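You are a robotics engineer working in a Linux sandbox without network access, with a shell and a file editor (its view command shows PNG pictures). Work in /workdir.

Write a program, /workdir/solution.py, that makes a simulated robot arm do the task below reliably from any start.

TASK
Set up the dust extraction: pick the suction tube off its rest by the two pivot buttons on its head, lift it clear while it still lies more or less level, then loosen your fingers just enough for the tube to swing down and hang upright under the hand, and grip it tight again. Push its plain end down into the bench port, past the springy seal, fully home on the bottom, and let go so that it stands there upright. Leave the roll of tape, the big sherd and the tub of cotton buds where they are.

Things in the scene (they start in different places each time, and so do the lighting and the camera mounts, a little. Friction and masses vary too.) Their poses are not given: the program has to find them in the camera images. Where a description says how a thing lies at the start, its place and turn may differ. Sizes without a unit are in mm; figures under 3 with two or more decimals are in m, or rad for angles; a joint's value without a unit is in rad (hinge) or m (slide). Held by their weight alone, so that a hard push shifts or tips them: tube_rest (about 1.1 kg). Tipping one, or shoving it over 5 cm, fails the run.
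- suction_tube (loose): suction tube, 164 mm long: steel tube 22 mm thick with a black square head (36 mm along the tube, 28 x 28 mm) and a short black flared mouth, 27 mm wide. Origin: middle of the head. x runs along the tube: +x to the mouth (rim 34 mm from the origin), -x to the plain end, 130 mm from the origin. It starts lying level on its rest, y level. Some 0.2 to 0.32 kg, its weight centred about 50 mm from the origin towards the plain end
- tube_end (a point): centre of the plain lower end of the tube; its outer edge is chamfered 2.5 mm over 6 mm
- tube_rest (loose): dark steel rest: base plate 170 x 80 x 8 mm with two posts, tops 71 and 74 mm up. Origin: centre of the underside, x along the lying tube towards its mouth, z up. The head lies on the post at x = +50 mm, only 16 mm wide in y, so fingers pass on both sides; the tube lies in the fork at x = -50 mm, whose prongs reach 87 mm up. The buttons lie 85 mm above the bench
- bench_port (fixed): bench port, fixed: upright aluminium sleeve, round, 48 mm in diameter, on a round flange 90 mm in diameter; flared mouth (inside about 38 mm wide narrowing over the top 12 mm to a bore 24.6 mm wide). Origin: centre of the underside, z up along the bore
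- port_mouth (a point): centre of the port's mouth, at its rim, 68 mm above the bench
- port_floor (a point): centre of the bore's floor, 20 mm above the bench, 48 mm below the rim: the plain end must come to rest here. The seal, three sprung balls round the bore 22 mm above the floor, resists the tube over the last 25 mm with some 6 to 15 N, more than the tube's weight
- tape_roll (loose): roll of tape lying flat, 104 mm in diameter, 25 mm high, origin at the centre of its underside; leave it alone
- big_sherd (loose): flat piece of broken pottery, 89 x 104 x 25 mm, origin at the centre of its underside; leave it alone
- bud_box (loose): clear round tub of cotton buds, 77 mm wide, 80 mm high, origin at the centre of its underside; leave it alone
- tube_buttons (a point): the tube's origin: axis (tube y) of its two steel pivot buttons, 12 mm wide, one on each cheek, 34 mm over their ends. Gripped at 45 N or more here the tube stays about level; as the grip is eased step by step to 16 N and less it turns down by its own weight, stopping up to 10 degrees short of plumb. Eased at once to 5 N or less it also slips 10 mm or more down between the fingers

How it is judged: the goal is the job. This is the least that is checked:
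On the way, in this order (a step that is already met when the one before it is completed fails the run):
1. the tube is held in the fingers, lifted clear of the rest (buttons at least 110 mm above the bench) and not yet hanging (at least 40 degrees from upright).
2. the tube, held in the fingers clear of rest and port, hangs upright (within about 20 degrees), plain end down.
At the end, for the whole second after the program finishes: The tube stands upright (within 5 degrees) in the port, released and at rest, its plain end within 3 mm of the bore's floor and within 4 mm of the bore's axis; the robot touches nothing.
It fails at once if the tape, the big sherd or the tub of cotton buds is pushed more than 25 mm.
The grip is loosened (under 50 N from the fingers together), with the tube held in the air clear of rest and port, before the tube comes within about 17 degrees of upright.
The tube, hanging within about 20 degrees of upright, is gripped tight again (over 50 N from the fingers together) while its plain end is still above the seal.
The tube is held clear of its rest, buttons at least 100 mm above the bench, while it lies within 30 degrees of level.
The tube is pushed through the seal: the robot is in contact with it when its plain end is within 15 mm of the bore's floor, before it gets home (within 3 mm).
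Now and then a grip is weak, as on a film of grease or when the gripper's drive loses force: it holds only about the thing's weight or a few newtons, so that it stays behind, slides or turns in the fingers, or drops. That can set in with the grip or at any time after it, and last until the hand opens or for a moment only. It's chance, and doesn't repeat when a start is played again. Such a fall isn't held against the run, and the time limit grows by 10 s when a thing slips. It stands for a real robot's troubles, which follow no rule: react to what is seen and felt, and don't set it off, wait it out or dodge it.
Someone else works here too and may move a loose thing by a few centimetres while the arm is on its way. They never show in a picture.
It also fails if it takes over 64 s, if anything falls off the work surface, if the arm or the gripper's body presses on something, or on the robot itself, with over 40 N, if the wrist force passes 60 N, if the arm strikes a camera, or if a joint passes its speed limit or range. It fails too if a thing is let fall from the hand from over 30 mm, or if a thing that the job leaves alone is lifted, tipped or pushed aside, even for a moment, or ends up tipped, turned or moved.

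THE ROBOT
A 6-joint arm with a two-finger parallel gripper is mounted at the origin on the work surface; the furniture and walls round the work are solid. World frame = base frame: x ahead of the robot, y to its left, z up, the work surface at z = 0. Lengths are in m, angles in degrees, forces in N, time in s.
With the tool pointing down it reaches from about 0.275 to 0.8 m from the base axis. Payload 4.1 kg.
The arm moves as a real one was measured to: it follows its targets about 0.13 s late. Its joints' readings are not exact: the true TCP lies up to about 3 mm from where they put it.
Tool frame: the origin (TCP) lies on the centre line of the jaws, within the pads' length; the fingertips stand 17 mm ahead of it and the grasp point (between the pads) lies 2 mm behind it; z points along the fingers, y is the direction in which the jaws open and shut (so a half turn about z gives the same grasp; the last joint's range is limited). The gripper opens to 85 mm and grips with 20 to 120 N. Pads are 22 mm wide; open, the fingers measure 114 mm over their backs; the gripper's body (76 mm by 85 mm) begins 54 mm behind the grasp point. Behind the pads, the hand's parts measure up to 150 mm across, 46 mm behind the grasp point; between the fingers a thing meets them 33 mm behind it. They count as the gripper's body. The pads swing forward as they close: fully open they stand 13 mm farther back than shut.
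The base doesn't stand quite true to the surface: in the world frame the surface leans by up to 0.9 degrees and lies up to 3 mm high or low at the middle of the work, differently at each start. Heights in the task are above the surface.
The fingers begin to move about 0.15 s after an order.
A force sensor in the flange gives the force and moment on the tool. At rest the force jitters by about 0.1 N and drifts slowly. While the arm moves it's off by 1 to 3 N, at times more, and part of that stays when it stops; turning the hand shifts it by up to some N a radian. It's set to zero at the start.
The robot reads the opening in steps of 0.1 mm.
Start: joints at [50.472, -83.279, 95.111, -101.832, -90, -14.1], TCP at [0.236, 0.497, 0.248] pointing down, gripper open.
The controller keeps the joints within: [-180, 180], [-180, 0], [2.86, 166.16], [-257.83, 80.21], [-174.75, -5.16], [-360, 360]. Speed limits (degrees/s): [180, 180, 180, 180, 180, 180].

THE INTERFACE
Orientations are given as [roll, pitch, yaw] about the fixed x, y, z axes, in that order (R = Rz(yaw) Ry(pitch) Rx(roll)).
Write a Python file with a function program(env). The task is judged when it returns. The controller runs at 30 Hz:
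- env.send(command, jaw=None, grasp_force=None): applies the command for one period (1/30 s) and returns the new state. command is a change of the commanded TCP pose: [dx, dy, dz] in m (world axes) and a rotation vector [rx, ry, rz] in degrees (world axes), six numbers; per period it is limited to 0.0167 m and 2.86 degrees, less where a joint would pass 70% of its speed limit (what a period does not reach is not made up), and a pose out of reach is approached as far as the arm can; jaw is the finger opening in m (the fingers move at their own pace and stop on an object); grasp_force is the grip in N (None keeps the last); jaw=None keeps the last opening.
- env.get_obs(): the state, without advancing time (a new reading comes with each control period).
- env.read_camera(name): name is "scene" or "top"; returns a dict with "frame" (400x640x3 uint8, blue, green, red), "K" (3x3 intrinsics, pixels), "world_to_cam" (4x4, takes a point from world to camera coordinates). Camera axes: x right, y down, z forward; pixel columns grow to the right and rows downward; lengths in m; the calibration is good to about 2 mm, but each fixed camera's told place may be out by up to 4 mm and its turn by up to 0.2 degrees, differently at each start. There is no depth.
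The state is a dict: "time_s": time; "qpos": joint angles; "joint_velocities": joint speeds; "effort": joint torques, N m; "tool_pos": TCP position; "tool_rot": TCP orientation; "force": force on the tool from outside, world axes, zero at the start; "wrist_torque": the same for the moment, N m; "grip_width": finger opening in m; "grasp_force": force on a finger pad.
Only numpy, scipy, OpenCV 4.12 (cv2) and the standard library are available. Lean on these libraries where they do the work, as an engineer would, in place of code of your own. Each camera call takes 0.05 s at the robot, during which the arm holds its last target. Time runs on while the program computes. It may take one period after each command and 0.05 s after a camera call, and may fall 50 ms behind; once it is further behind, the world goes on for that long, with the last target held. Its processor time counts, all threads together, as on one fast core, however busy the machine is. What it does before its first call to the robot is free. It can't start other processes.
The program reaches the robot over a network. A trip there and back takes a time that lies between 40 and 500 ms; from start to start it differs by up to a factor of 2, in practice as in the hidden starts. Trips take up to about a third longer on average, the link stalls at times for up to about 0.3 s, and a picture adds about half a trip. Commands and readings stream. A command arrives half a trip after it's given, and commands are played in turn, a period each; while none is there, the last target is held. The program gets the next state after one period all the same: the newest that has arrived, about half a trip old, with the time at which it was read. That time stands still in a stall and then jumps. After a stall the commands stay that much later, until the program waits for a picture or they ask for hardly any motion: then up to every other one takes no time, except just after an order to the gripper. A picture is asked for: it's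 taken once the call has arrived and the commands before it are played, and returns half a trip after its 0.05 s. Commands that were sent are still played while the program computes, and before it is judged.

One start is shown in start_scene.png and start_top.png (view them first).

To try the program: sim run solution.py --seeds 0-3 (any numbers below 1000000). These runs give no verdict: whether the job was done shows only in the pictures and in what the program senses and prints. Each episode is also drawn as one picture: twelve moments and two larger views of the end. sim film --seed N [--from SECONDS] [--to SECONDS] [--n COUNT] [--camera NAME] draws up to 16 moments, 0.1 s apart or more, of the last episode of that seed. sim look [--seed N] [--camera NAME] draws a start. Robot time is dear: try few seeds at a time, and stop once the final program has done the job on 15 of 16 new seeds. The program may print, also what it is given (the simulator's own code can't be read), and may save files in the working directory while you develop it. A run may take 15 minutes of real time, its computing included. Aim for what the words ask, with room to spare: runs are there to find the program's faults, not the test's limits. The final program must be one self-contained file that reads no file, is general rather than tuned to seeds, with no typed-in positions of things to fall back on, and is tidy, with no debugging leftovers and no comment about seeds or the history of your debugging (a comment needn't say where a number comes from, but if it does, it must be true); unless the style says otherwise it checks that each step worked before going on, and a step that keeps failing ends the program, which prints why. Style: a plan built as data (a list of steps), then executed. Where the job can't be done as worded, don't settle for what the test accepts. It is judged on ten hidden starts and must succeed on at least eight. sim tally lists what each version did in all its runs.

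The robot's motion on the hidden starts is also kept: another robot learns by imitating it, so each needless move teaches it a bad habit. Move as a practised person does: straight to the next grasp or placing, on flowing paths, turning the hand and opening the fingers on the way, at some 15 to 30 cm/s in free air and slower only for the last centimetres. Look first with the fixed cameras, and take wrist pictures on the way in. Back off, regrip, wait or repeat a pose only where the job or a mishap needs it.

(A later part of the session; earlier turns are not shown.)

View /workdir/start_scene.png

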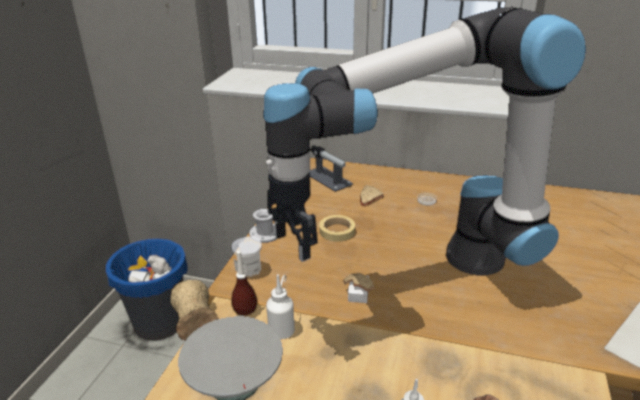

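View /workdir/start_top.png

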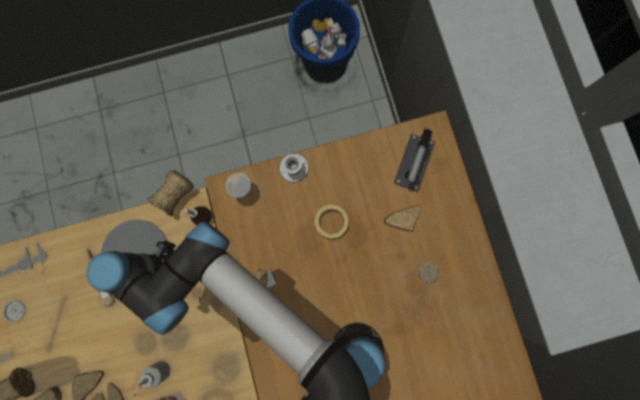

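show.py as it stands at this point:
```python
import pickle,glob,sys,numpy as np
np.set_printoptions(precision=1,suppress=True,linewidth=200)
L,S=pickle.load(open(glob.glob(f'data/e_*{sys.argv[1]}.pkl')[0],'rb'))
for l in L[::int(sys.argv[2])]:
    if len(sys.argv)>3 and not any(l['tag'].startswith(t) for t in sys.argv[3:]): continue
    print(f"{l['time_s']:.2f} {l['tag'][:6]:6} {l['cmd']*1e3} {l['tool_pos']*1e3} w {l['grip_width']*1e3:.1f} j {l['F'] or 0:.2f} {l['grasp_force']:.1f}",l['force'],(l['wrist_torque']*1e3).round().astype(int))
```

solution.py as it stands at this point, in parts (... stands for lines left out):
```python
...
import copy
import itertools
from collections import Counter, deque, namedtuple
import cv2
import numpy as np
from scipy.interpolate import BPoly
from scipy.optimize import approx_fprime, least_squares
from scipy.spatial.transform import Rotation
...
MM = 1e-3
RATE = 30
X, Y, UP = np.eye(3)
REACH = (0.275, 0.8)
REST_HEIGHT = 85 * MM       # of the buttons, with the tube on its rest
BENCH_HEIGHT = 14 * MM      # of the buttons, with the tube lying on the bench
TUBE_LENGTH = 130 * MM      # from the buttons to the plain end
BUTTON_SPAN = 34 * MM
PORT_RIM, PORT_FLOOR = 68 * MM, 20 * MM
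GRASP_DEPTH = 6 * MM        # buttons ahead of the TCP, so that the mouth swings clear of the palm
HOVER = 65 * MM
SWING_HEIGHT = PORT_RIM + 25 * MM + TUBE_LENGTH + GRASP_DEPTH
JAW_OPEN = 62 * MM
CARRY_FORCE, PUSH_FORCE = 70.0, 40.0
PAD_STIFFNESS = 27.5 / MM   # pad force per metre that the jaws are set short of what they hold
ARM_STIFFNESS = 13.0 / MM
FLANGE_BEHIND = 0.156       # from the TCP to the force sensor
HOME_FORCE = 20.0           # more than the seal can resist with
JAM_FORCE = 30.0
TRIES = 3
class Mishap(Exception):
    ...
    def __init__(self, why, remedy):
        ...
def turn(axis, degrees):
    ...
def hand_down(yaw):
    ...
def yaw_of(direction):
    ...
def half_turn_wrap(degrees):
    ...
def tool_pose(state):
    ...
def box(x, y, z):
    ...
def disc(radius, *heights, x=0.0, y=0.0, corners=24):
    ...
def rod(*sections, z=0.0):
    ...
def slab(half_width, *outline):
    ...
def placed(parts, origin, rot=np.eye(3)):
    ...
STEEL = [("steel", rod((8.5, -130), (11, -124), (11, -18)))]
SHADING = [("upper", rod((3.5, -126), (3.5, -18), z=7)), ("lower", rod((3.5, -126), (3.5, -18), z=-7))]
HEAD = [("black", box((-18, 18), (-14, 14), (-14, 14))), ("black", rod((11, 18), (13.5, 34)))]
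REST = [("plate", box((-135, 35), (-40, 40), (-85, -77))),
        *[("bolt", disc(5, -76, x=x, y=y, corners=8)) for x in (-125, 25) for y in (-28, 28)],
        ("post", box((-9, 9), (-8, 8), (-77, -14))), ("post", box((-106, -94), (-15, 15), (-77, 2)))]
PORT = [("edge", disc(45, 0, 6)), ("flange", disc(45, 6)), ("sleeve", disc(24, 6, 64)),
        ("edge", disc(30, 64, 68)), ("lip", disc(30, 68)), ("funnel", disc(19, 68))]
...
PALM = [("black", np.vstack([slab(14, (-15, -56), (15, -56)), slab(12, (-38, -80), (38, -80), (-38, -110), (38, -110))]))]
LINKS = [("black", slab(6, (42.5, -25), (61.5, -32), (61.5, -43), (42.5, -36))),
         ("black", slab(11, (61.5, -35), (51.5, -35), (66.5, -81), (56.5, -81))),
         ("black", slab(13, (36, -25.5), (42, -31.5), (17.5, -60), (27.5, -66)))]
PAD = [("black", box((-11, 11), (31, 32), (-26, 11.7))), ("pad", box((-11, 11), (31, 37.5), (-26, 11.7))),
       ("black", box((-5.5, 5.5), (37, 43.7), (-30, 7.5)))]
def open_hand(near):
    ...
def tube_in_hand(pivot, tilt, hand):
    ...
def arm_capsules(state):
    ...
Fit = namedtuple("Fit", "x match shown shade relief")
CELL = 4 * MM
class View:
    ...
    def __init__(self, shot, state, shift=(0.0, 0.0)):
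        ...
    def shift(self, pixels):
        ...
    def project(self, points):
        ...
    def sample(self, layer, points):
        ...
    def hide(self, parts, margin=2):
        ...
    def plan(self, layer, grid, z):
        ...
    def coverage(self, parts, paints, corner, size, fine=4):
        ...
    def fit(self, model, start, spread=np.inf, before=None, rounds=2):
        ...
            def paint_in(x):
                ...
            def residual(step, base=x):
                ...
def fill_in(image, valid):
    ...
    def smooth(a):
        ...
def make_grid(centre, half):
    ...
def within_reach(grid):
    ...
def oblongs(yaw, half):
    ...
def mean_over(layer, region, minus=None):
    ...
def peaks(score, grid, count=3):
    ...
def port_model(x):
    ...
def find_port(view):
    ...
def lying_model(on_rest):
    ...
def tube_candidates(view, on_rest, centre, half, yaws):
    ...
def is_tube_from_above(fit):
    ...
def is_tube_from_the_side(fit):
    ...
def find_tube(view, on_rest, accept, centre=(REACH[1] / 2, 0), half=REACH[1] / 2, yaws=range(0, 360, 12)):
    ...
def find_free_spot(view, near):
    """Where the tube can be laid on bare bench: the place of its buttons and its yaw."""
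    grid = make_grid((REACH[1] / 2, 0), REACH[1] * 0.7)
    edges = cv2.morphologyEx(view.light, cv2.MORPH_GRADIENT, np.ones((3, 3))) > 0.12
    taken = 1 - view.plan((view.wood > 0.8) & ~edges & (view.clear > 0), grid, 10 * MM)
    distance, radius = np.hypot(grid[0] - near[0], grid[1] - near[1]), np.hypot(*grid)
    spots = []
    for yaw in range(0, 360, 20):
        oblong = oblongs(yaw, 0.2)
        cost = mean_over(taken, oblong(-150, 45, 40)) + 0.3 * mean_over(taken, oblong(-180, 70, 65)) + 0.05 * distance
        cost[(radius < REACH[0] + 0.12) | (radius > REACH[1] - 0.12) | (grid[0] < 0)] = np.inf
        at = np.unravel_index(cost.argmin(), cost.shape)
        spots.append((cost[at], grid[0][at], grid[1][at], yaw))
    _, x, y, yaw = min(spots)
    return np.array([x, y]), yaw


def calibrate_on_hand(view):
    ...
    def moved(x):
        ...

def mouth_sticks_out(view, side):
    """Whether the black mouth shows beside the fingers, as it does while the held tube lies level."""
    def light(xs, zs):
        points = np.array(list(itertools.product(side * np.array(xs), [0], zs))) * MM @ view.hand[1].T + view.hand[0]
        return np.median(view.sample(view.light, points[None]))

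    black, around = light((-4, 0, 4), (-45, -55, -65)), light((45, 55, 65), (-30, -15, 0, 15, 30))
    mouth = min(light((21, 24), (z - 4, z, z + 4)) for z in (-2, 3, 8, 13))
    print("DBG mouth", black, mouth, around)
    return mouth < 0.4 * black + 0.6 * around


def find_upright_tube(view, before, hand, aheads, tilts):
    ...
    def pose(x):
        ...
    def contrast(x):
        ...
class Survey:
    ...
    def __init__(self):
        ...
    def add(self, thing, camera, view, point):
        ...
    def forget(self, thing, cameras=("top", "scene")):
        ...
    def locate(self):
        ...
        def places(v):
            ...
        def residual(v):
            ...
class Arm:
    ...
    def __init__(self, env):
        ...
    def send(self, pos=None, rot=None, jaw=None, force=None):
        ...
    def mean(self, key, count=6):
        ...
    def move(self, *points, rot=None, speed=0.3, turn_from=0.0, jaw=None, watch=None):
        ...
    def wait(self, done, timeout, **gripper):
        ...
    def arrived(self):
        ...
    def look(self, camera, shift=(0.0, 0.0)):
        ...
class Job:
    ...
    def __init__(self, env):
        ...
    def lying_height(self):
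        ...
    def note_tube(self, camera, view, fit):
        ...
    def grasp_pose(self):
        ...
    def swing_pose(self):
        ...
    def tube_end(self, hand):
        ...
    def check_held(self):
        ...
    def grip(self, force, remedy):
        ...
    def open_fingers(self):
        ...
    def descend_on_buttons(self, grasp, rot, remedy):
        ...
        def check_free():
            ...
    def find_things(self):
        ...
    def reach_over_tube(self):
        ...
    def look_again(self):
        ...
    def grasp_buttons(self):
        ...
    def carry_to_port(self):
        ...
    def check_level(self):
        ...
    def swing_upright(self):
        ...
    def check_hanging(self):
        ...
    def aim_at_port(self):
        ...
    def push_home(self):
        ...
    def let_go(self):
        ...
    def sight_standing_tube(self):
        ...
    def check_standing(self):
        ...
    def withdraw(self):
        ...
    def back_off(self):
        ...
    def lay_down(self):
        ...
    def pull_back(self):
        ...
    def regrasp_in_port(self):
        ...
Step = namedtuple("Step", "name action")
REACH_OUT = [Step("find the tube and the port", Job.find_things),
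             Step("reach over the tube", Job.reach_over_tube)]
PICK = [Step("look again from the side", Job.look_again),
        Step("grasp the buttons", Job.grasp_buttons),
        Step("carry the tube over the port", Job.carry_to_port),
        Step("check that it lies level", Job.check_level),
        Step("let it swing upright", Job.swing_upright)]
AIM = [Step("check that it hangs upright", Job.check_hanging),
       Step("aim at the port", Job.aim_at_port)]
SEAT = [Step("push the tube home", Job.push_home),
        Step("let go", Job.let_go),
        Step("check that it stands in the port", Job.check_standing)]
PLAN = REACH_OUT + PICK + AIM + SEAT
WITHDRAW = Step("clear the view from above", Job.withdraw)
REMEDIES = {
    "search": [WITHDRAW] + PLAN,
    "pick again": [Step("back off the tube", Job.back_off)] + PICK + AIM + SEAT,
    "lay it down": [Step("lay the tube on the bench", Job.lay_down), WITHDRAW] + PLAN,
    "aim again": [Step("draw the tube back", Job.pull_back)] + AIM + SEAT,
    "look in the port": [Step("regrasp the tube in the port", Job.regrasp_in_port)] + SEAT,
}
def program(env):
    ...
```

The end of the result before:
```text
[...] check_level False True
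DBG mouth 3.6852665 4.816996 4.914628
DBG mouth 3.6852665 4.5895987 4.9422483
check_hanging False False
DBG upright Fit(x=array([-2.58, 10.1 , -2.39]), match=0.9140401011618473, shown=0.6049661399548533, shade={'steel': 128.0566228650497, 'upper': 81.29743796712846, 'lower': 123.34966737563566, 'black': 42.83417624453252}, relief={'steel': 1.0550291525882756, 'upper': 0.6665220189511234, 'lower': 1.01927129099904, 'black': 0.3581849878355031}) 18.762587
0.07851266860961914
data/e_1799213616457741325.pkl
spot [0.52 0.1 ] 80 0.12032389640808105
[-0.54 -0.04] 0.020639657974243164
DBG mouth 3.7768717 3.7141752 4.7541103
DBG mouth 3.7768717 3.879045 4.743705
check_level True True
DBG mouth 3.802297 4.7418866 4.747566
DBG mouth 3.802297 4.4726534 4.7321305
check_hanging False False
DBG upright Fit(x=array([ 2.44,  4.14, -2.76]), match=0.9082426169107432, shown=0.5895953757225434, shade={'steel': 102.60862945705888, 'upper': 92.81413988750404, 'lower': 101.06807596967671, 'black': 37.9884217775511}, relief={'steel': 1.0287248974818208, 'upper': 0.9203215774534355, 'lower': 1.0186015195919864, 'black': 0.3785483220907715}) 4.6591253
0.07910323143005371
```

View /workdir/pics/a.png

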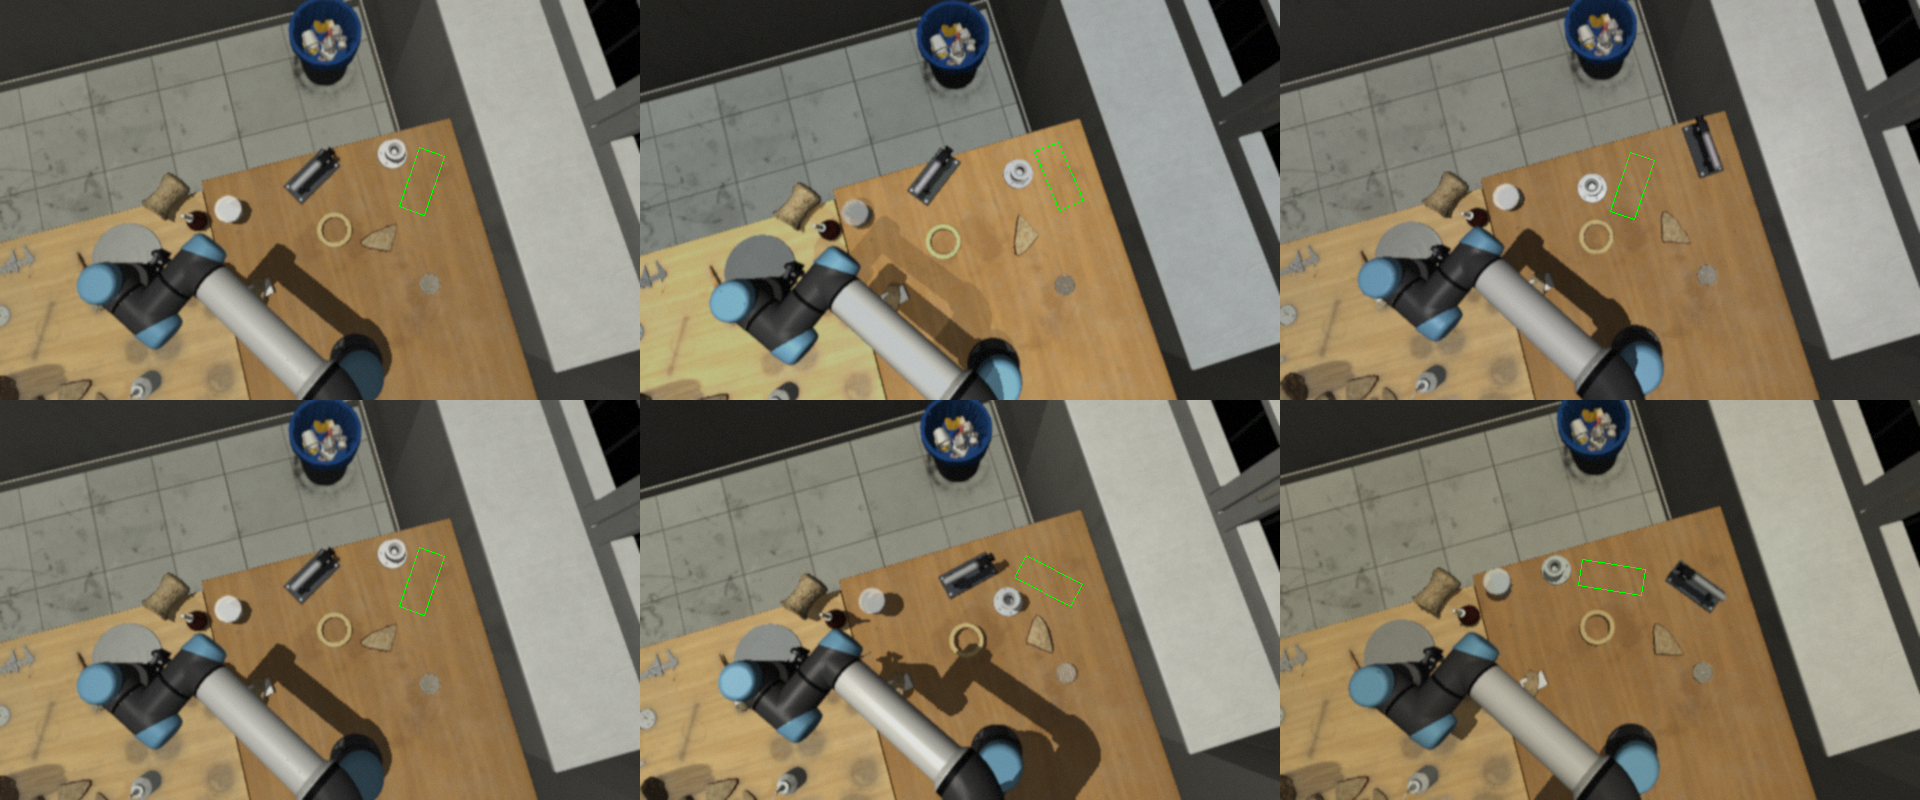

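```bash
cd /workdir; cat > ed.py <<'E'
s=open('/workdir/solution.py').read()
def sub(a,b,new):
    global s
    i=s.index(a); j=s.index(b,i) if b else len(s); s=s[:i]+new+s[j:]
def rep(a,b):
    global s
    assert a in s,a
    s=s.replace(a,b)
def save(): open('/workdir/solution.py','w').write(s)
E
python3 - <<'E'
from ed import *
rep('''    black, around = light((-4, 0, 4), (-45, -55, -65)), light((45, 55, 65), (-30, -15, 0, 15, 30))''','''    around = light((45, 55, 65), (-30, -15, 0, 15, 30))''')
rep('''black, mouth, around)
    return mouth < 0.4 * black + 0.6 * around''','''mouth - around)
    return mouth < around - 0.3''')
rep('''        cost = mean_over(taken, oblong(-150, 45, 40)) + 0.3 * mean_over(taken, oblong(-180, 70, 65)) + 0.05 * distance''','''        cost = (mean_over(taken, oblong(-150, 45, 40) | oblong(-45, 45, 80))
                + 0.3 * mean_over(taken, oblong(-180, 70, 65)) + 0.02 * distance)''')
save()
E
cat >> wrap.py <<'E'
Fit.__repr__=lambda f:f"<{f.x.round(1)} m{f.match:.2f} s{f.shown:.2f} "+" ".join(f"{k[:2]}{v:.0f}/{f.relief[k]:.2f}" for k,v in f.shade.items() if k in('black','steel','plate'))+">"
E
cat solution.py wrap.py > dev.py; sim run dev.py --seeds 0-7 | grep -v drawn
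```

```text
seed 0: ran (16.12 s, 0.67 s of it while the program computed)
  peaks (forces smoothed over 0.04 s; joint_speed as a share of its limit): {'wrist_N': 23.32, 'joint_speed': 0.57}
  printed:
    DBG top True <[582.9  96.6 315.4] m0.93 s1.00 pl50/0.44 st144/1.24 bl32/0.28>
    DBG hand [ 2.3963 -0.2832] tube [-1.5841 -0.4514  0.8373] <[581.3  96.2 316.2] m0.87 s1.00 pl90/0.67 st170/1.78 bl86/0.76>
    DBG port [-6.1672  5.288 ] 0.9032657080849553 1.0
    DBG places 1.855547254381237 {'port': array([ 0.6125, -0.1129, -0.0012]), 'tube': array([0.5809, 0.0969, 0.0001])} 315.4017521786702
    DBG mouth -0.72484016
    DBG onset 15.71683555841446 5.236995194808589
    DBG upright <[ 0.5 10.6 12. ] m0.92 s0.51 st100/0.90 bl-46/-0.43> 13.725749
    DBG home -0.0020470725651772284 20.99364349449683 [0.0007 0.0013 0.018 ]
    DBG upright <[ 0.4  5.8 -0.6] m0.92 s0.56 st105/1.01 bl55/0.52> 9.253798
    The tube stands in the port.
    LOG 1799214155743669672
seed 1: ran (16.62 s, 0.7 s of it while the program computed)
  peaks (forces smoothed over 0.04 s; joint_speed as a share of its limit): {'wrist_N': 22.8, 'joint_speed': 0.44}
  printed:
    DBG top True <[ 506.8 -163.6   53. ] m0.94 s1.00 pl45/0.42 st118/1.12 bl24/0.23>
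    DBG hand [-0.4964 -0.0771] tube [-2.1235  5.8495  1.6261] <[ 504.7 -157.7   54.6] m0.92 s1.00 pl83/0.60 st137/1.18 bl40/0.32>
    DBG port [-2.2352  4.375 ] 0.8578490603292338 1.0
    DBG places 0.2737863584960005 {'port': array([ 0.5341,  0.219 , -0.0016]), 'tube': array([ 0.5069, -0.1622, -0.0017])} 52.95829999543487
    DBG mouth -1.1594617
    DBG onset 19.63371992111206 6.422823832859951
    DBG upright <[  1.2   9.3 -15.9] m0.98 s0.49 st105/0.90 bl101/1.01> 4.918457
    DBG home -0.0013962386776036305 21.26069573940746 [ 0.0039 -0.0011  0.0186]
    DBG upright <[-1.4  2.8  0.1] m0.90 s0.58 st111/1.10 bl40/0.40> 3.3267145
    The tube stands in the port.
    LOG 1799214154504984716
seed 2: ran (16.57 s, 0.7 s of it while the program computed)
  peaks (forces smoothed over 0.04 s; joint_speed as a share of its limit): {'wrist_N': 31.27, 'joint_speed': 0.42}
  printed:
    DBG top True <[555.1  22.8 296.2] m0.95 s1.00 pl45/0.40 st137/1.17 bl28/0.26>
    DBG hand [-0.4378  0.7933] tube [-5.6411  2.4903  0.3835] <[549.4  25.3 296.6] m0.88 s1.00 pl61/0.51 st147/1.28 bl71/0.60>
    DBG port [-8.43    5.8788] 0.9011056993775362 1.0
    DBG places 0.19968168117968244 {'port': array([ 0.4391, -0.0471, -0.0014]), 'tube': array([ 0.5506,  0.0243, -0.001 ])} 296.2011525829265
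    DBG mouth -1.5278745
    DBG onset 12.886511385440826 4.2701028993093155
    DBG upright <[-1.9 12.5  7.6] m0.96 s0.53 st131/1.11 bl-194/-1.60> 26.905708
    DBG home -0.006038149672253107 23.070770502415954 [ 0.0018 -0.0062  0.014 ]
    DBG upright <[-1.   6.1  0.4] m0.91 s0.57 st130/1.08 bl45/0.38> 16.596571
    The tube stands in the port.
    LOG 1799214154413645181
seed 3: ran (16.43 s, 0.78 s of it while the program computed)
  peaks (forces smoothed over 0.04 s; joint_speed as a share of its limit): {'wrist_N': 24.09, 'joint_speed': 0.29}
  printed:
    DBG top True <[ 656.  -208.9   17.9] m0.94 s1.00 pl48/0.43 st132/1.18 bl32/0.36>
    DBG hand [-0.344  -2.1583] tube [-9.8657 16.247  -1.1165] <[ 646.1 -192.7   16.8] m0.95 s1.00 pl45/0.43 st76/0.84 bl32/0.35>
    DBG other <[ 646.6 -191.3   19.6] m0.95 s1.00 pl45/0.42 st76/0.84 bl33/0.36>
    DBG port [-2.4052  9.4843] 0.8963923373992279 1.0
    The tube has been moved; following it.
    DBG places 25.13605765401597 {'port': array([ 0.4882,  0.1251, -0.0024]), 'tube': array([ 0.6476, -0.1933, -0.0008])} 19.580443189508934
    DBG mouth -1.1126425
    DBG onset 21.817730963230133 7.2595936334227975
    DBG upright <[  3.1   7.9 -13.4] m0.99 s0.50 st78/0.52 bl-101/-1.04> 68.13379
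    DBG home -4.906176118443101e-05 21.424137334967043 [0.0008 0.0018 0.02  ]
    DBG upright <[-0.6  3.2 -0.1] m0.98 s0.58 st76/0.51 bl34/0.23> 16.424263
    The tube stands in the port.
    LOG 1799214153486662318
seed 4: ran (16.37 s, 0.65 s of it while the program computed)
  peaks (forces smoothed over 0.04 s; joint_speed as a share of its limit): {'wrist_N': 24.71, 'joint_speed': 0.56}
  printed:
    DBG top True <[592.7 130.7 321.2] m0.95 s1.00 pl61/0.46 st147/1.11 bl31/0.24>
    DBG hand [-0.3406 -1.5019] tube [4.1292 1.1111 1.084 ] <[596.9 131.9 322.3] m0.88 s1.00 pl85/0.65 st169/1.42 bl66/0.66>
    DBG port [4.5401 0.8386] 0.9422873647924604 1.0
    DBG places 0.07392428830363063 {'port': array([ 0.5559, -0.0938,  0.0003]), 'tube': array([0.5959, 0.1322, 0.0003])} 321.2161540877844
    DBG mouth -0.7601676
    DBG onset 13.936062902212143 4.633358180674171
    DBG upright <[0.3 9.2 0.5] m0.98 s0.50 st92/0.76 bl-33/-0.32> 13.042914
    DBG home -0.011063060814224531 21.561854368475807 [ 0.0008 -0.0002  0.0089]
    DBG upright <[-2.   1.5  0.4] m0.96 s0.55 st84/0.57 bl47/0.46> 43.492622
    The tube stands in the port.
    LOG 1799214172843620863
seed 5: ran (13.7 s, 1.07 s of it while the program computed)
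  peaks (forces smoothed over 0.04 s; joint_speed as a share of its limit): {'wrist_N': 8.75, 'joint_speed': 0.4}
  printed:
    DBG top True <[ 529.8 -247.2  324. ] m0.94 s1.00 pl52/0.40 st136/1.06 bl36/0.28>
    DBG hand [-1.2155 -1.7861] tube [-6.0082 16.35    0.1363] <[ 523.8 -230.9  324.1] m0.90 s1.00 pl68/0.51 st119/1.05 bl69/0.75>
    DBG other <[ 522.6 -229.7  323.9] m0.90 s1.00 pl68/0.50 st118/1.07 bl70/0.75>
    DBG port [0.7357 5.05  ] 0.9053266205648293 1.0
    The tube has been moved; following it.
    DBG places 40.21522462262496 {'port': array([ 0.5511,  0.1987, -0.0014]), 'tube': array([ 0.5233, -0.2316, -0.0007])} 323.8687896739373
    Could not grasp the buttons: the fingers missed the buttons.
    DBG hand [-0.0188 -0.1198] tube [-1.0546  1.2407 -1.1071] <[ 522.2 -230.3  322.8] m0.90 s1.00 pl68/0.51 st119/1.06 bl76/0.85>
    DBG other <[ 525.3 -228.5  325.6] m0.89 s1.00 pl68/0.51 st125/1.14 bl65/0.71>
    DBG port [-1.4287  2.6289] 0.9065315101956709 1.0
    DBG places -0.06955911364633605 {'port': array([ 0.5511,  0.1988, -0.0015]), 'tube': array([ 0.526 , -0.2305, -0.0007])} 323.8687896739373
    Could not grasp the buttons: the fingers missed the buttons.
    DBG hand [0.0082 0.0049] tube [-3.938   1.8826 -2.1826] <[ 522.1 -228.6  321.7] m0.93 s1.00 pl67/0.50 st108/0.95 bl103/1.32>
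    DBG other <[ 534.2 -207.5  337.5] m0.72 s1.00 pl74/0.62 st123/1.18 bl59/0.62>
    DBG port [-1.8229  3.047 ] 0.904841524596617 1.0
    The tube has been moved; following it.
    DBG places -0.08340674606744036 {'port': array([ 0.551 ,  0.199 , -0.0017]), 'tube': array([ 0.5352, -0.2098, -0.0009])} 337.4871182976256
    Could not grasp the buttons: the fingers missed the buttons.
    Giving up.
    LOG 1799214165845827128
seed 6: ran (16.38 s, 0.69 s of it while the program computed)
  peaks (forces smoothed over 0.04 s; joint_speed as a share of its limit): {'wrist_N': 23.9, 'joint_speed': 0.36}
  printed:
    DBG top True <[587.6 130.2 348.4] m0.95 s1.00 pl61/0.56 st129/1.18 bl41/0.39>
    DBG hand [-1.2747 -2.6354] tube [-3.088   6.0002  1.4013] <[584.5 136.2 349.8] m0.96 s1.00 pl74/0.52 st126/0.81 bl59/0.52>
    DBG port [-7.6116  9.3013] 0.9314662072712075 1.0
    DBG places -1.9307705350571167 {'port': array([ 0.5981, -0.1486, -0.0013]), 'tube': array([ 0.5846,  0.1354, -0.0003])} 348.4285356894184
    DBG mouth -0.79227066
    DBG onset 16.187996864318848 5.236995194808589
    DBG upright <[ 1.   5.3 -7.7] m0.63 s0.49 st124/1.11 bl-1/-0.01> 5.3128796
    DBG home 0.0021939120738911286 20.80823448643026 [ 0.0037 -0.0017  0.0222]
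    DBG upright <[1.2 6.  0.6] m0.92 s0.60 st132/1.21 bl56/0.49> 5.1435547
    The tube stands in the port.
    LOG 1799214168961148336
seed 7: ran (17.19 s, 0.71 s of it while the program computed)
  peaks (forces smoothed over 0.04 s; joint_speed as a share of its limit): {'wrist_N': 24.22, 'joint_speed': 0.48}
  printed:
    DBG top True <[ 562.1 -191.2  306.2] m0.96 s1.00 pl50/0.47 st111/1.04 bl28/0.27>
    DBG hand [1.1585 0.0394] tube [-4.8559  7.108   0.7268] <[ 557.2 -184.1  306.9] m0.97 s1.00 pl65/0.48 st111/0.67 bl61/0.54>
    DBG port [-0.8377  0.1111] 0.9289815279147269 1.0
    DBG places 2.690491491294895 {'port': array([0.5413, 0.21  , 0.0012]), 'tube': array([ 0.5603, -0.1889, -0.0015])} 306.2171376741672
    DBG mouth -0.8358958
    DBG onset 11.751276701688766 3.7779137587233262
    DBG upright <[0.1 9.1 7.4] m0.91 s0.50 st81/0.89 bl6/0.07> 13.231825
    DBG home 7.52210911981778e-05 20.609779883081597 [ 0.     -0.0002  0.0201]
    DBG upright <[-0.8  1.7 -0.2] m0.95 s0.60 st79/0.89 bl41/0.44> 10.941135
    The tube stands in the port.
    LOG 1799214168485090945
8 run
```

```bash
cd /workdir; python3 show.py 20863 3 push let | cut -c1-150; python3 show.py 84716 2 swing| cut -c1-6,56-150 | tail -18
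cat > t7.py <<'E'
from solution import *
import pickle,glob,time
np.set_printoptions(precision=1,suppress=True,legacy='1.25',linewidth=200)
st=dict(qpos=[50.472,-83.279,95.111,-101.832,-90,-14.1],tool_pos=np.array([.236,.497,.248]),tool_rot=[180,0,64.57],grip_width=.085)
D=[np.load(f'data/s{i}.npz') for i in range(12)]
for fn in sorted(glob.glob('data/e_*'))[6:]:
    L,S=pickle.load(open(fn,'rb'))
    d=[d for d in D if np.allclose(d['topT'],S[0][2]['world_to_cam'])][0]
    x=find_tube(View(S[0][2],S[0][3]),True,is_tube_from_above).x
    v0=View(dict(frame=d['scene0'],K=d['sceneK'],world_to_cam=d['sceneT']),st); v=View(S[1][2],S[1][3])
    a=v0.fit(lying_model(True),x,rounds=4); b=v.fit(lying_model(True),x,rounds=4); b2=v.fit(lying_model(True),x,rounds=2)
    print(x,a.x-x,round(a.shown,2),b.x-x,b2.x-x,v.fit(lying_model(True),x+[-8,12,0],rounds=2).x-x)
E
OMP_NUM_THREADS=1 python3 t7.py
```

```text
9.44 push_h [556.1 -93.6 217.3] [556.  -93.6 221.3] w 32.6 j 0.00 40.4 [ 6.6  2.3 -1.6] [  56 -179  -53]
9.53 push_h [556.1 -93.6 215.5] [556.  -93.6 218.4] w 32.6 j 0.00 40.4 [ 5.8  2.1 -1.6] [  64 -143  -54]
9.64 push_h [556.1 -93.6 212.8] [556.  -93.6 216.8] w 32.6 j 0.00 40.4 [ 6.9  1.8 -1.3] [  44 -185  -68]
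9.74 push_h [556.1 -93.6 210.1] [556.  -93.6 214.7] w 32.6 j 0.00 40.4 [ 5.9  1.1 -1.9] [  22 -156  -50]
9.84 push_h [556.1 -93.6 207.4] [556.  -93.6 212.1] w 32.6 j 0.00 40.4 [ 6.1  2.  -1.6] [  53 -161  -66]
9.94 push_h [556.1 -93.6 204.7] [556.  -93.6 209.4] w 32.6 j 0.00 40.4 [ 6.   2.2 -1.6] [  62 -162  -51]
10.04 push_h [556.1 -93.6 202. ] [556.  -93.6 206.7] w 32.6 j 0.00 40.4 [ 4.4  2.2 -2.9] [  62 -147  -54]
10.14 push_h [556.1 -93.6 199.3] [556.  -93.6 204. ] w 32.6 j 0.00 40.4 [ 5.9  2.4 -1.6] [  68 -141  -49]
10.24 push_h [556.1 -93.6 196.6] [556.  -93.6 201.3] w 32.6 j 0.00 40.4 [ 5.8  3.  -2.7] [  50 -147  -47]
10.34 push_h [556.1 -93.6 193.9] [556.  -93.6 198.6] w 32.6 j 0.00 40.4 [ 5.5  1.5 -2.3] [  55 -150  -55]
10.44 push_h [556.1 -93.6 191.1] [556.  -93.6 195.9] w 32.6 j 0.00 40.4 [ 5.2  2.1 -1.9] [  56 -136  -41]
10.54 push_h [556.1 -93.6 188. ] [556.  -93.6 193.2] w 32.6 j 0.00 40.4 [ 5.2  2.2 -2.2] [  59 -144  -46]
10.64 push_h [556.1 -93.6 184.6] [556.1 -93.6 190.3] w 32.6 j 0.00 40.3 [ 5.8  1.6 -2.2] [  13 -200  -43]
10.74 push_h [556.1 -93.6 181. ] [556.1 -93.6 187.1] w 32.6 j 0.00 40.1 [ 5.1  1.3 -2.7] [  14 -183  -35]
10.84 push_h [556.1 -93.6 177.4] [556.1 -93.6 183.7] w 32.6 j 0.00 40.1 [ 5.8  1.3 -1.9] [   4 -202  -58]
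10.94 push_h [556.1 -93.6 173.8] [556.1 -93.6 180.2] w 32.6 j 0.00 40.1 [ 6.4  2.7 -2.2] [  25 -219  -54]
11.03 push_h [556.1 -93.6 170.3] [556.2 -93.7 177.1] w 32.6 j 0.00 40.6 [6.2 1.9 4.3] [ -17 -209  -57]
11.14 push_h [556.1 -93.6 166.7] [556.3 -93.7 173.5] w 32.6 j 0.00 41.0 [6.2 1.8 2.2] [ -18 -203  -66]
11.24 push_h [556.1 -93.6 163.1] [556.2 -93.6 169.8] w 32.6 j 0.00 41.0 [4.6 2.2 1.7] [  46 -166  -38]
11.34 push_h [556.1 -93.6 162.9] [556.2 -93.7 166.1] w 32.6 j 0.00 41.0 [5.2 2.  1.6] [  11 -208  -58]
11.44 push_h [556.1 -93.6 162.4] [556.1 -93.6 163.7] w 32.6 j 0.00 40.9 [5.4 2.6 1. ] [  -3 -164  -55]
11.54 push_h [556.1 -93.6 161.6] [556.2 -93.6 163. ] w 32.6 j 0.00 40.9 [5.5 2.5 0.5] [  23 -175  -58]
11.63 push_h [556.1 -93.6 160.8] [556.2 -93.6 162.4] w 32.6 j 0.00 40.9 [6.  2.3 0.7] [  55 -204  -55]
11.73 push_h [556.1 -93.6 160.1] [556.2 -93.6 161.6] w 32.6 j 0.00 40.9 [6.6 2.3 0.8] [   1 -194  -59]
11.84 push_h [556.1 -93.6 159.3] [556.2 -93.7 160.8] w 32.6 j 0.00 41.0 [6.3 1.9 1.8] [  18 -170  -71]
11.94 push_h [556.1 -93.6 158.5] [556.2 -93.7 160. ] w 32.6 j 0.00 40.9 [6.6 1.8 1.6] [  45 -233  -58]
12.04 push_h [556.1 -93.6 157.7] [556.2 -93.6 159.2] w 32.6 j 0.00 40.9 [6.4 1.7 0.3] [  14 -230  -60]
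12.14 push_h [556.1 -93.6 156.9] [556.3 -93.7 158.6] w 32.6 j 0.00 41.3 [6.4 2.  4.4] [  74 -196  -58]
12.24 push_h [556.1 -93.6 156.2] [556.4 -93.7 157.9] w 32.7 j 0.00 42.0 [6.4 3.2 4.2] [  81 -187  -64]
12.34 push_h [556.1 -93.6 155.4] [556.4 -93.7 157.2] w 32.7 j 0.00 42.6 [6.3 2.6 5.3] [  81 -192  -63]
12.44 push_h [556.1 -93.6 154.7] [556.4 -93.7 156.4] w 32.7 j 0.00 43.4 [5.6 2.5 4.7] [  73 -184  -45]
12.54 push_h [556.1 -93.6 153.9] [556.4 -93.7 155.7] w 32.7 j 0.00 44.1 [6.2 1.9 4.6] [  56 -178  -59]
12.64 push_h [556.1 -93.6 153.1] [556.4 -93.7 154.9] w 32.7 j 0.00 44.8 [5.6 2.6 5.1] [  74 -176  -61]
12.74 push_h [556.1 -93.6 152.3] [556.4 -93.7 154.1] w 32.7 j 0.00 45.6 [5.5 2.1 5. ] [  56 -168  -49]
12.83 push_h [556.1 -93.6 151.5] [556.4 -93.7 153.4] w 32.7 j 0.00 46.3 [6.4 1.7 4.7] [  51 -173  -59]
12.94 push_h [556.1 -93.6 150.7] [556.4 -93.7 152.6] w 32.7 j 0.00 47.1 [5.1 1.6 5.1] [  49 -157  -48]
13.04 push_h [556.1 -93.6 150. ] [556.4 -93.7 151.8] w 32.7 j 0.00 47.9 [5.9 1.9 5.3] [  44 -155  -60]
13.14 push_h [556.1 -93.6 149.2] [556.4 -93.7 151. ] w 32.7 j 0.00 48.7 [5.7 2.6 5.6] [  51 -171  -46]
13.23 push_h [556.1 -93.6 148.5] [556.4 -93.7 150.3] w 32.7 j 0.00 49.4 [5.8 2.6 5.7] [  64 -180  -61]
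13.34 push_h [556.1 -93.6 147.6] [556.4 -93.7 149.5] w 32.7 j 0.00 50.3 [5.4 2.7 6.1] [  71 -190  -53]
13.44 push_h [556.1 -93.6 146.8] [556.4 -93.7 148.8] w 32.7 j 0.00 51.3 [6.  2.8 9.4] [ 132 -160  -55]
13.53 push_h [556.1 -93.5 146.2] [556.7 -93.8 148.6] w 32.7 j 0.00 51.9 [ 4.8  3.3 15.7] [461  50 -41]
13.63 let_go [556.1 -93.3 148.5] [557.1 -93.8 148.4] w 32.7 j 62.00 52.4 [ 4.9  4.5 22.9] [794 152 -50]
13.73 let_go [556.1 -93.3 148.5] [557.2 -93.7 148.4] w 32.7 j 62.00 52.2 [ 5.1  4.2 21.4] [739 103 -52]
13.83 let_go [556.1 -93.3 148.5] [556.5 -93.5 148.8] w 33.2 j 62.00 26.2 [6.  2.1 1.6] [ -66 -134  -62]
13.94 let_go [556.1 -93.3 148.5] [556.1 -93.3 148.5] w 48.4 j 62.00 0.0 [6.1 2.1 0.4] [  71 -162  -62]
14.04 let_go [556.1 -93.3 151.4] [556.1 -93.3 148.5] w 61.6 j 62.00 0.0 [6.3 2.9 0.6] [  54 -175  -54]
14.13 let_go [556.1 -93.3 162.2] [556.  -93.3 149. ] w 62.0 j 62.00 0.0 [6.1 2.7 0. ] [  63 -172  -51]
14.23 let_go [556.1 -93.3 179.7] [555.9 -93.3 153.4] w 62.0 j 62.00 0.0 [ 5.2  2.2 -0.8] [  60 -144  -47]
14.33 let_go [556.1 -93.3 198.4] [556.  -93.3 165. ] w 62.0 j 62.00 0.0 [ 4.5  1.6 -2.1] [  48 -165  -52]
14.44 let_go [556.1 -93.3 214.3] [556.2 -93.4 183.3] w 62.0 j 62.00 0.0 [6.7 0.2 0.7] [  45 -170  -65]
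14.54 let_go [556.1 -93.3 222.2] [556.3 -93.4 201. ] w 62.0 j 62.00 0.0 [5.  1.4 0.9] [  29 -164  -54]
14.64 let_go [556.1 -93.3 223.5] [556.3 -93.4 214.8] w 62.0 j 62.00 0.0 [5.5 2.4 0.5] [  48 -144  -42]
8.56 s3.3 j 33.38 22.1 [-0.8 -1.3 -2.7] [ 100 -125   -9]
8.62 s3.3 j 33.43 20.4 [-0.3 -1.3 -2.5] [ 101 -119   -5]
8.69 s3.3 j 33.47 18.9 [-1.  -0.9 -2.3] [ 99 -57 -14]
8.76 s3.4 j 33.51 17.3 [-0.7 -0.8 -2.1] [ 81 -83  -9]
8.82 s3.4 j 33.55 16.0 [-1.  -1.1 -2.4] [ 74 -74  -6]
8.89 s3.4 j 33.59 14.8 [-0.8 -1.3 -2.4] [ 52 -40 -17]
8.96 s3.6 j 33.62 13.6 [-1.4 -0.8 -2.9] [ 38 -44  -7]
9.03 s3.6 j 33.65 12.4 [-0.8 -0.9 -3. ] [ 59 -71  -8]
9.09 s3.6 j 33.68 11.3 [-0.7 -0.7 -3. ] [ 103 -133  -15]
9.16 s3.6 j 33.70 10.4 [-0.5 -0.7 -2.6] [ 127 -169  -16]
9.22 s3.6 j 33.73 9.5 [-0.5 -0.8 -2.5] [ 37 -39 -15]
9.29 s3.7 j 33.75 8.8 [-1.4 -0.2 -2.8] [ 12 -18  -4]
9.36 s3.7 j 33.77 8.1 [-1.1 -0.8 -2.8] [ 40 -37   0]
9.43 s3.7 j 33.77 7.4 [-1.4 -0.5 -3. ] [ 25 -14  -2]
9.49 s3.7 j 0.00 6.8 [-1.1 -0.4 -2.8] [ 23 -30  -5]
9.56 s3.7 j 0.00 6.3 [-0.8 -0.7 -2.5] [ 19 -19  -1]
9.62 s3.7 j 0.00 6.0 [-1.  -0.6 -2.5] [ 45 -52  -6]
9.69 s3.7 j 0.00 6.0 [-0.9 -0.4 -2.7] [ 14 -13  -9]
[ 656.  -208.9   17.9] [ 3.3  1.2 -0. ] 0.55 [0.6 4.1 1.3] [0.6 4.1 1.3] [0.2 5.6 2.4]
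[555.1  22.8 296.2] [0. 0. 0.] 0.0 [-7.3  6.9  0.3] [-7.3  6.9  0.3] [-7.7  8.   0.4]
[ 506.8 -163.6   53. ] [-0.5  6.1  1.4] 1.0 [0.  5.1 0.6] [0.2 5.6 1.1] [-0.9  6.8  1.9]
[582.9  96.6 315.4] [0. 0. 0.] 0.0 [-8.8 -3.9  0.3] [-8.8 -3.9  0.2] [-8.  -4.5  0.3]
[ 529.8 -247.2  324. ] [ 4.9  2.1 -1.1] 0.92 [ 2.2  5.4 -1.7] [ 2.2  5.4 -1.7] [ 1.3  9.7 -0.6]
[ 562.1 -191.2  306.2] [-6.3  4.   0.7] 0.98 [-8.8  5.7  0.6] [-8.4  5.2  0.6] [-9.3  6.4  0.7]
[587.6 130.2 348.4] [ 6.5 -3.3  0.8] 0.17 [ 7.4 -2.1  1.8] [ 7.4 -2.1  1.8] [ 7.3 -1.5  2.1]
[592.7 130.7 321.2] [ 8.  -3.9  0.7] 0.36 [10.1 -4.1  1.3] [10.1 -4.1  1.3] [10.1 -3.6  1.5]
```

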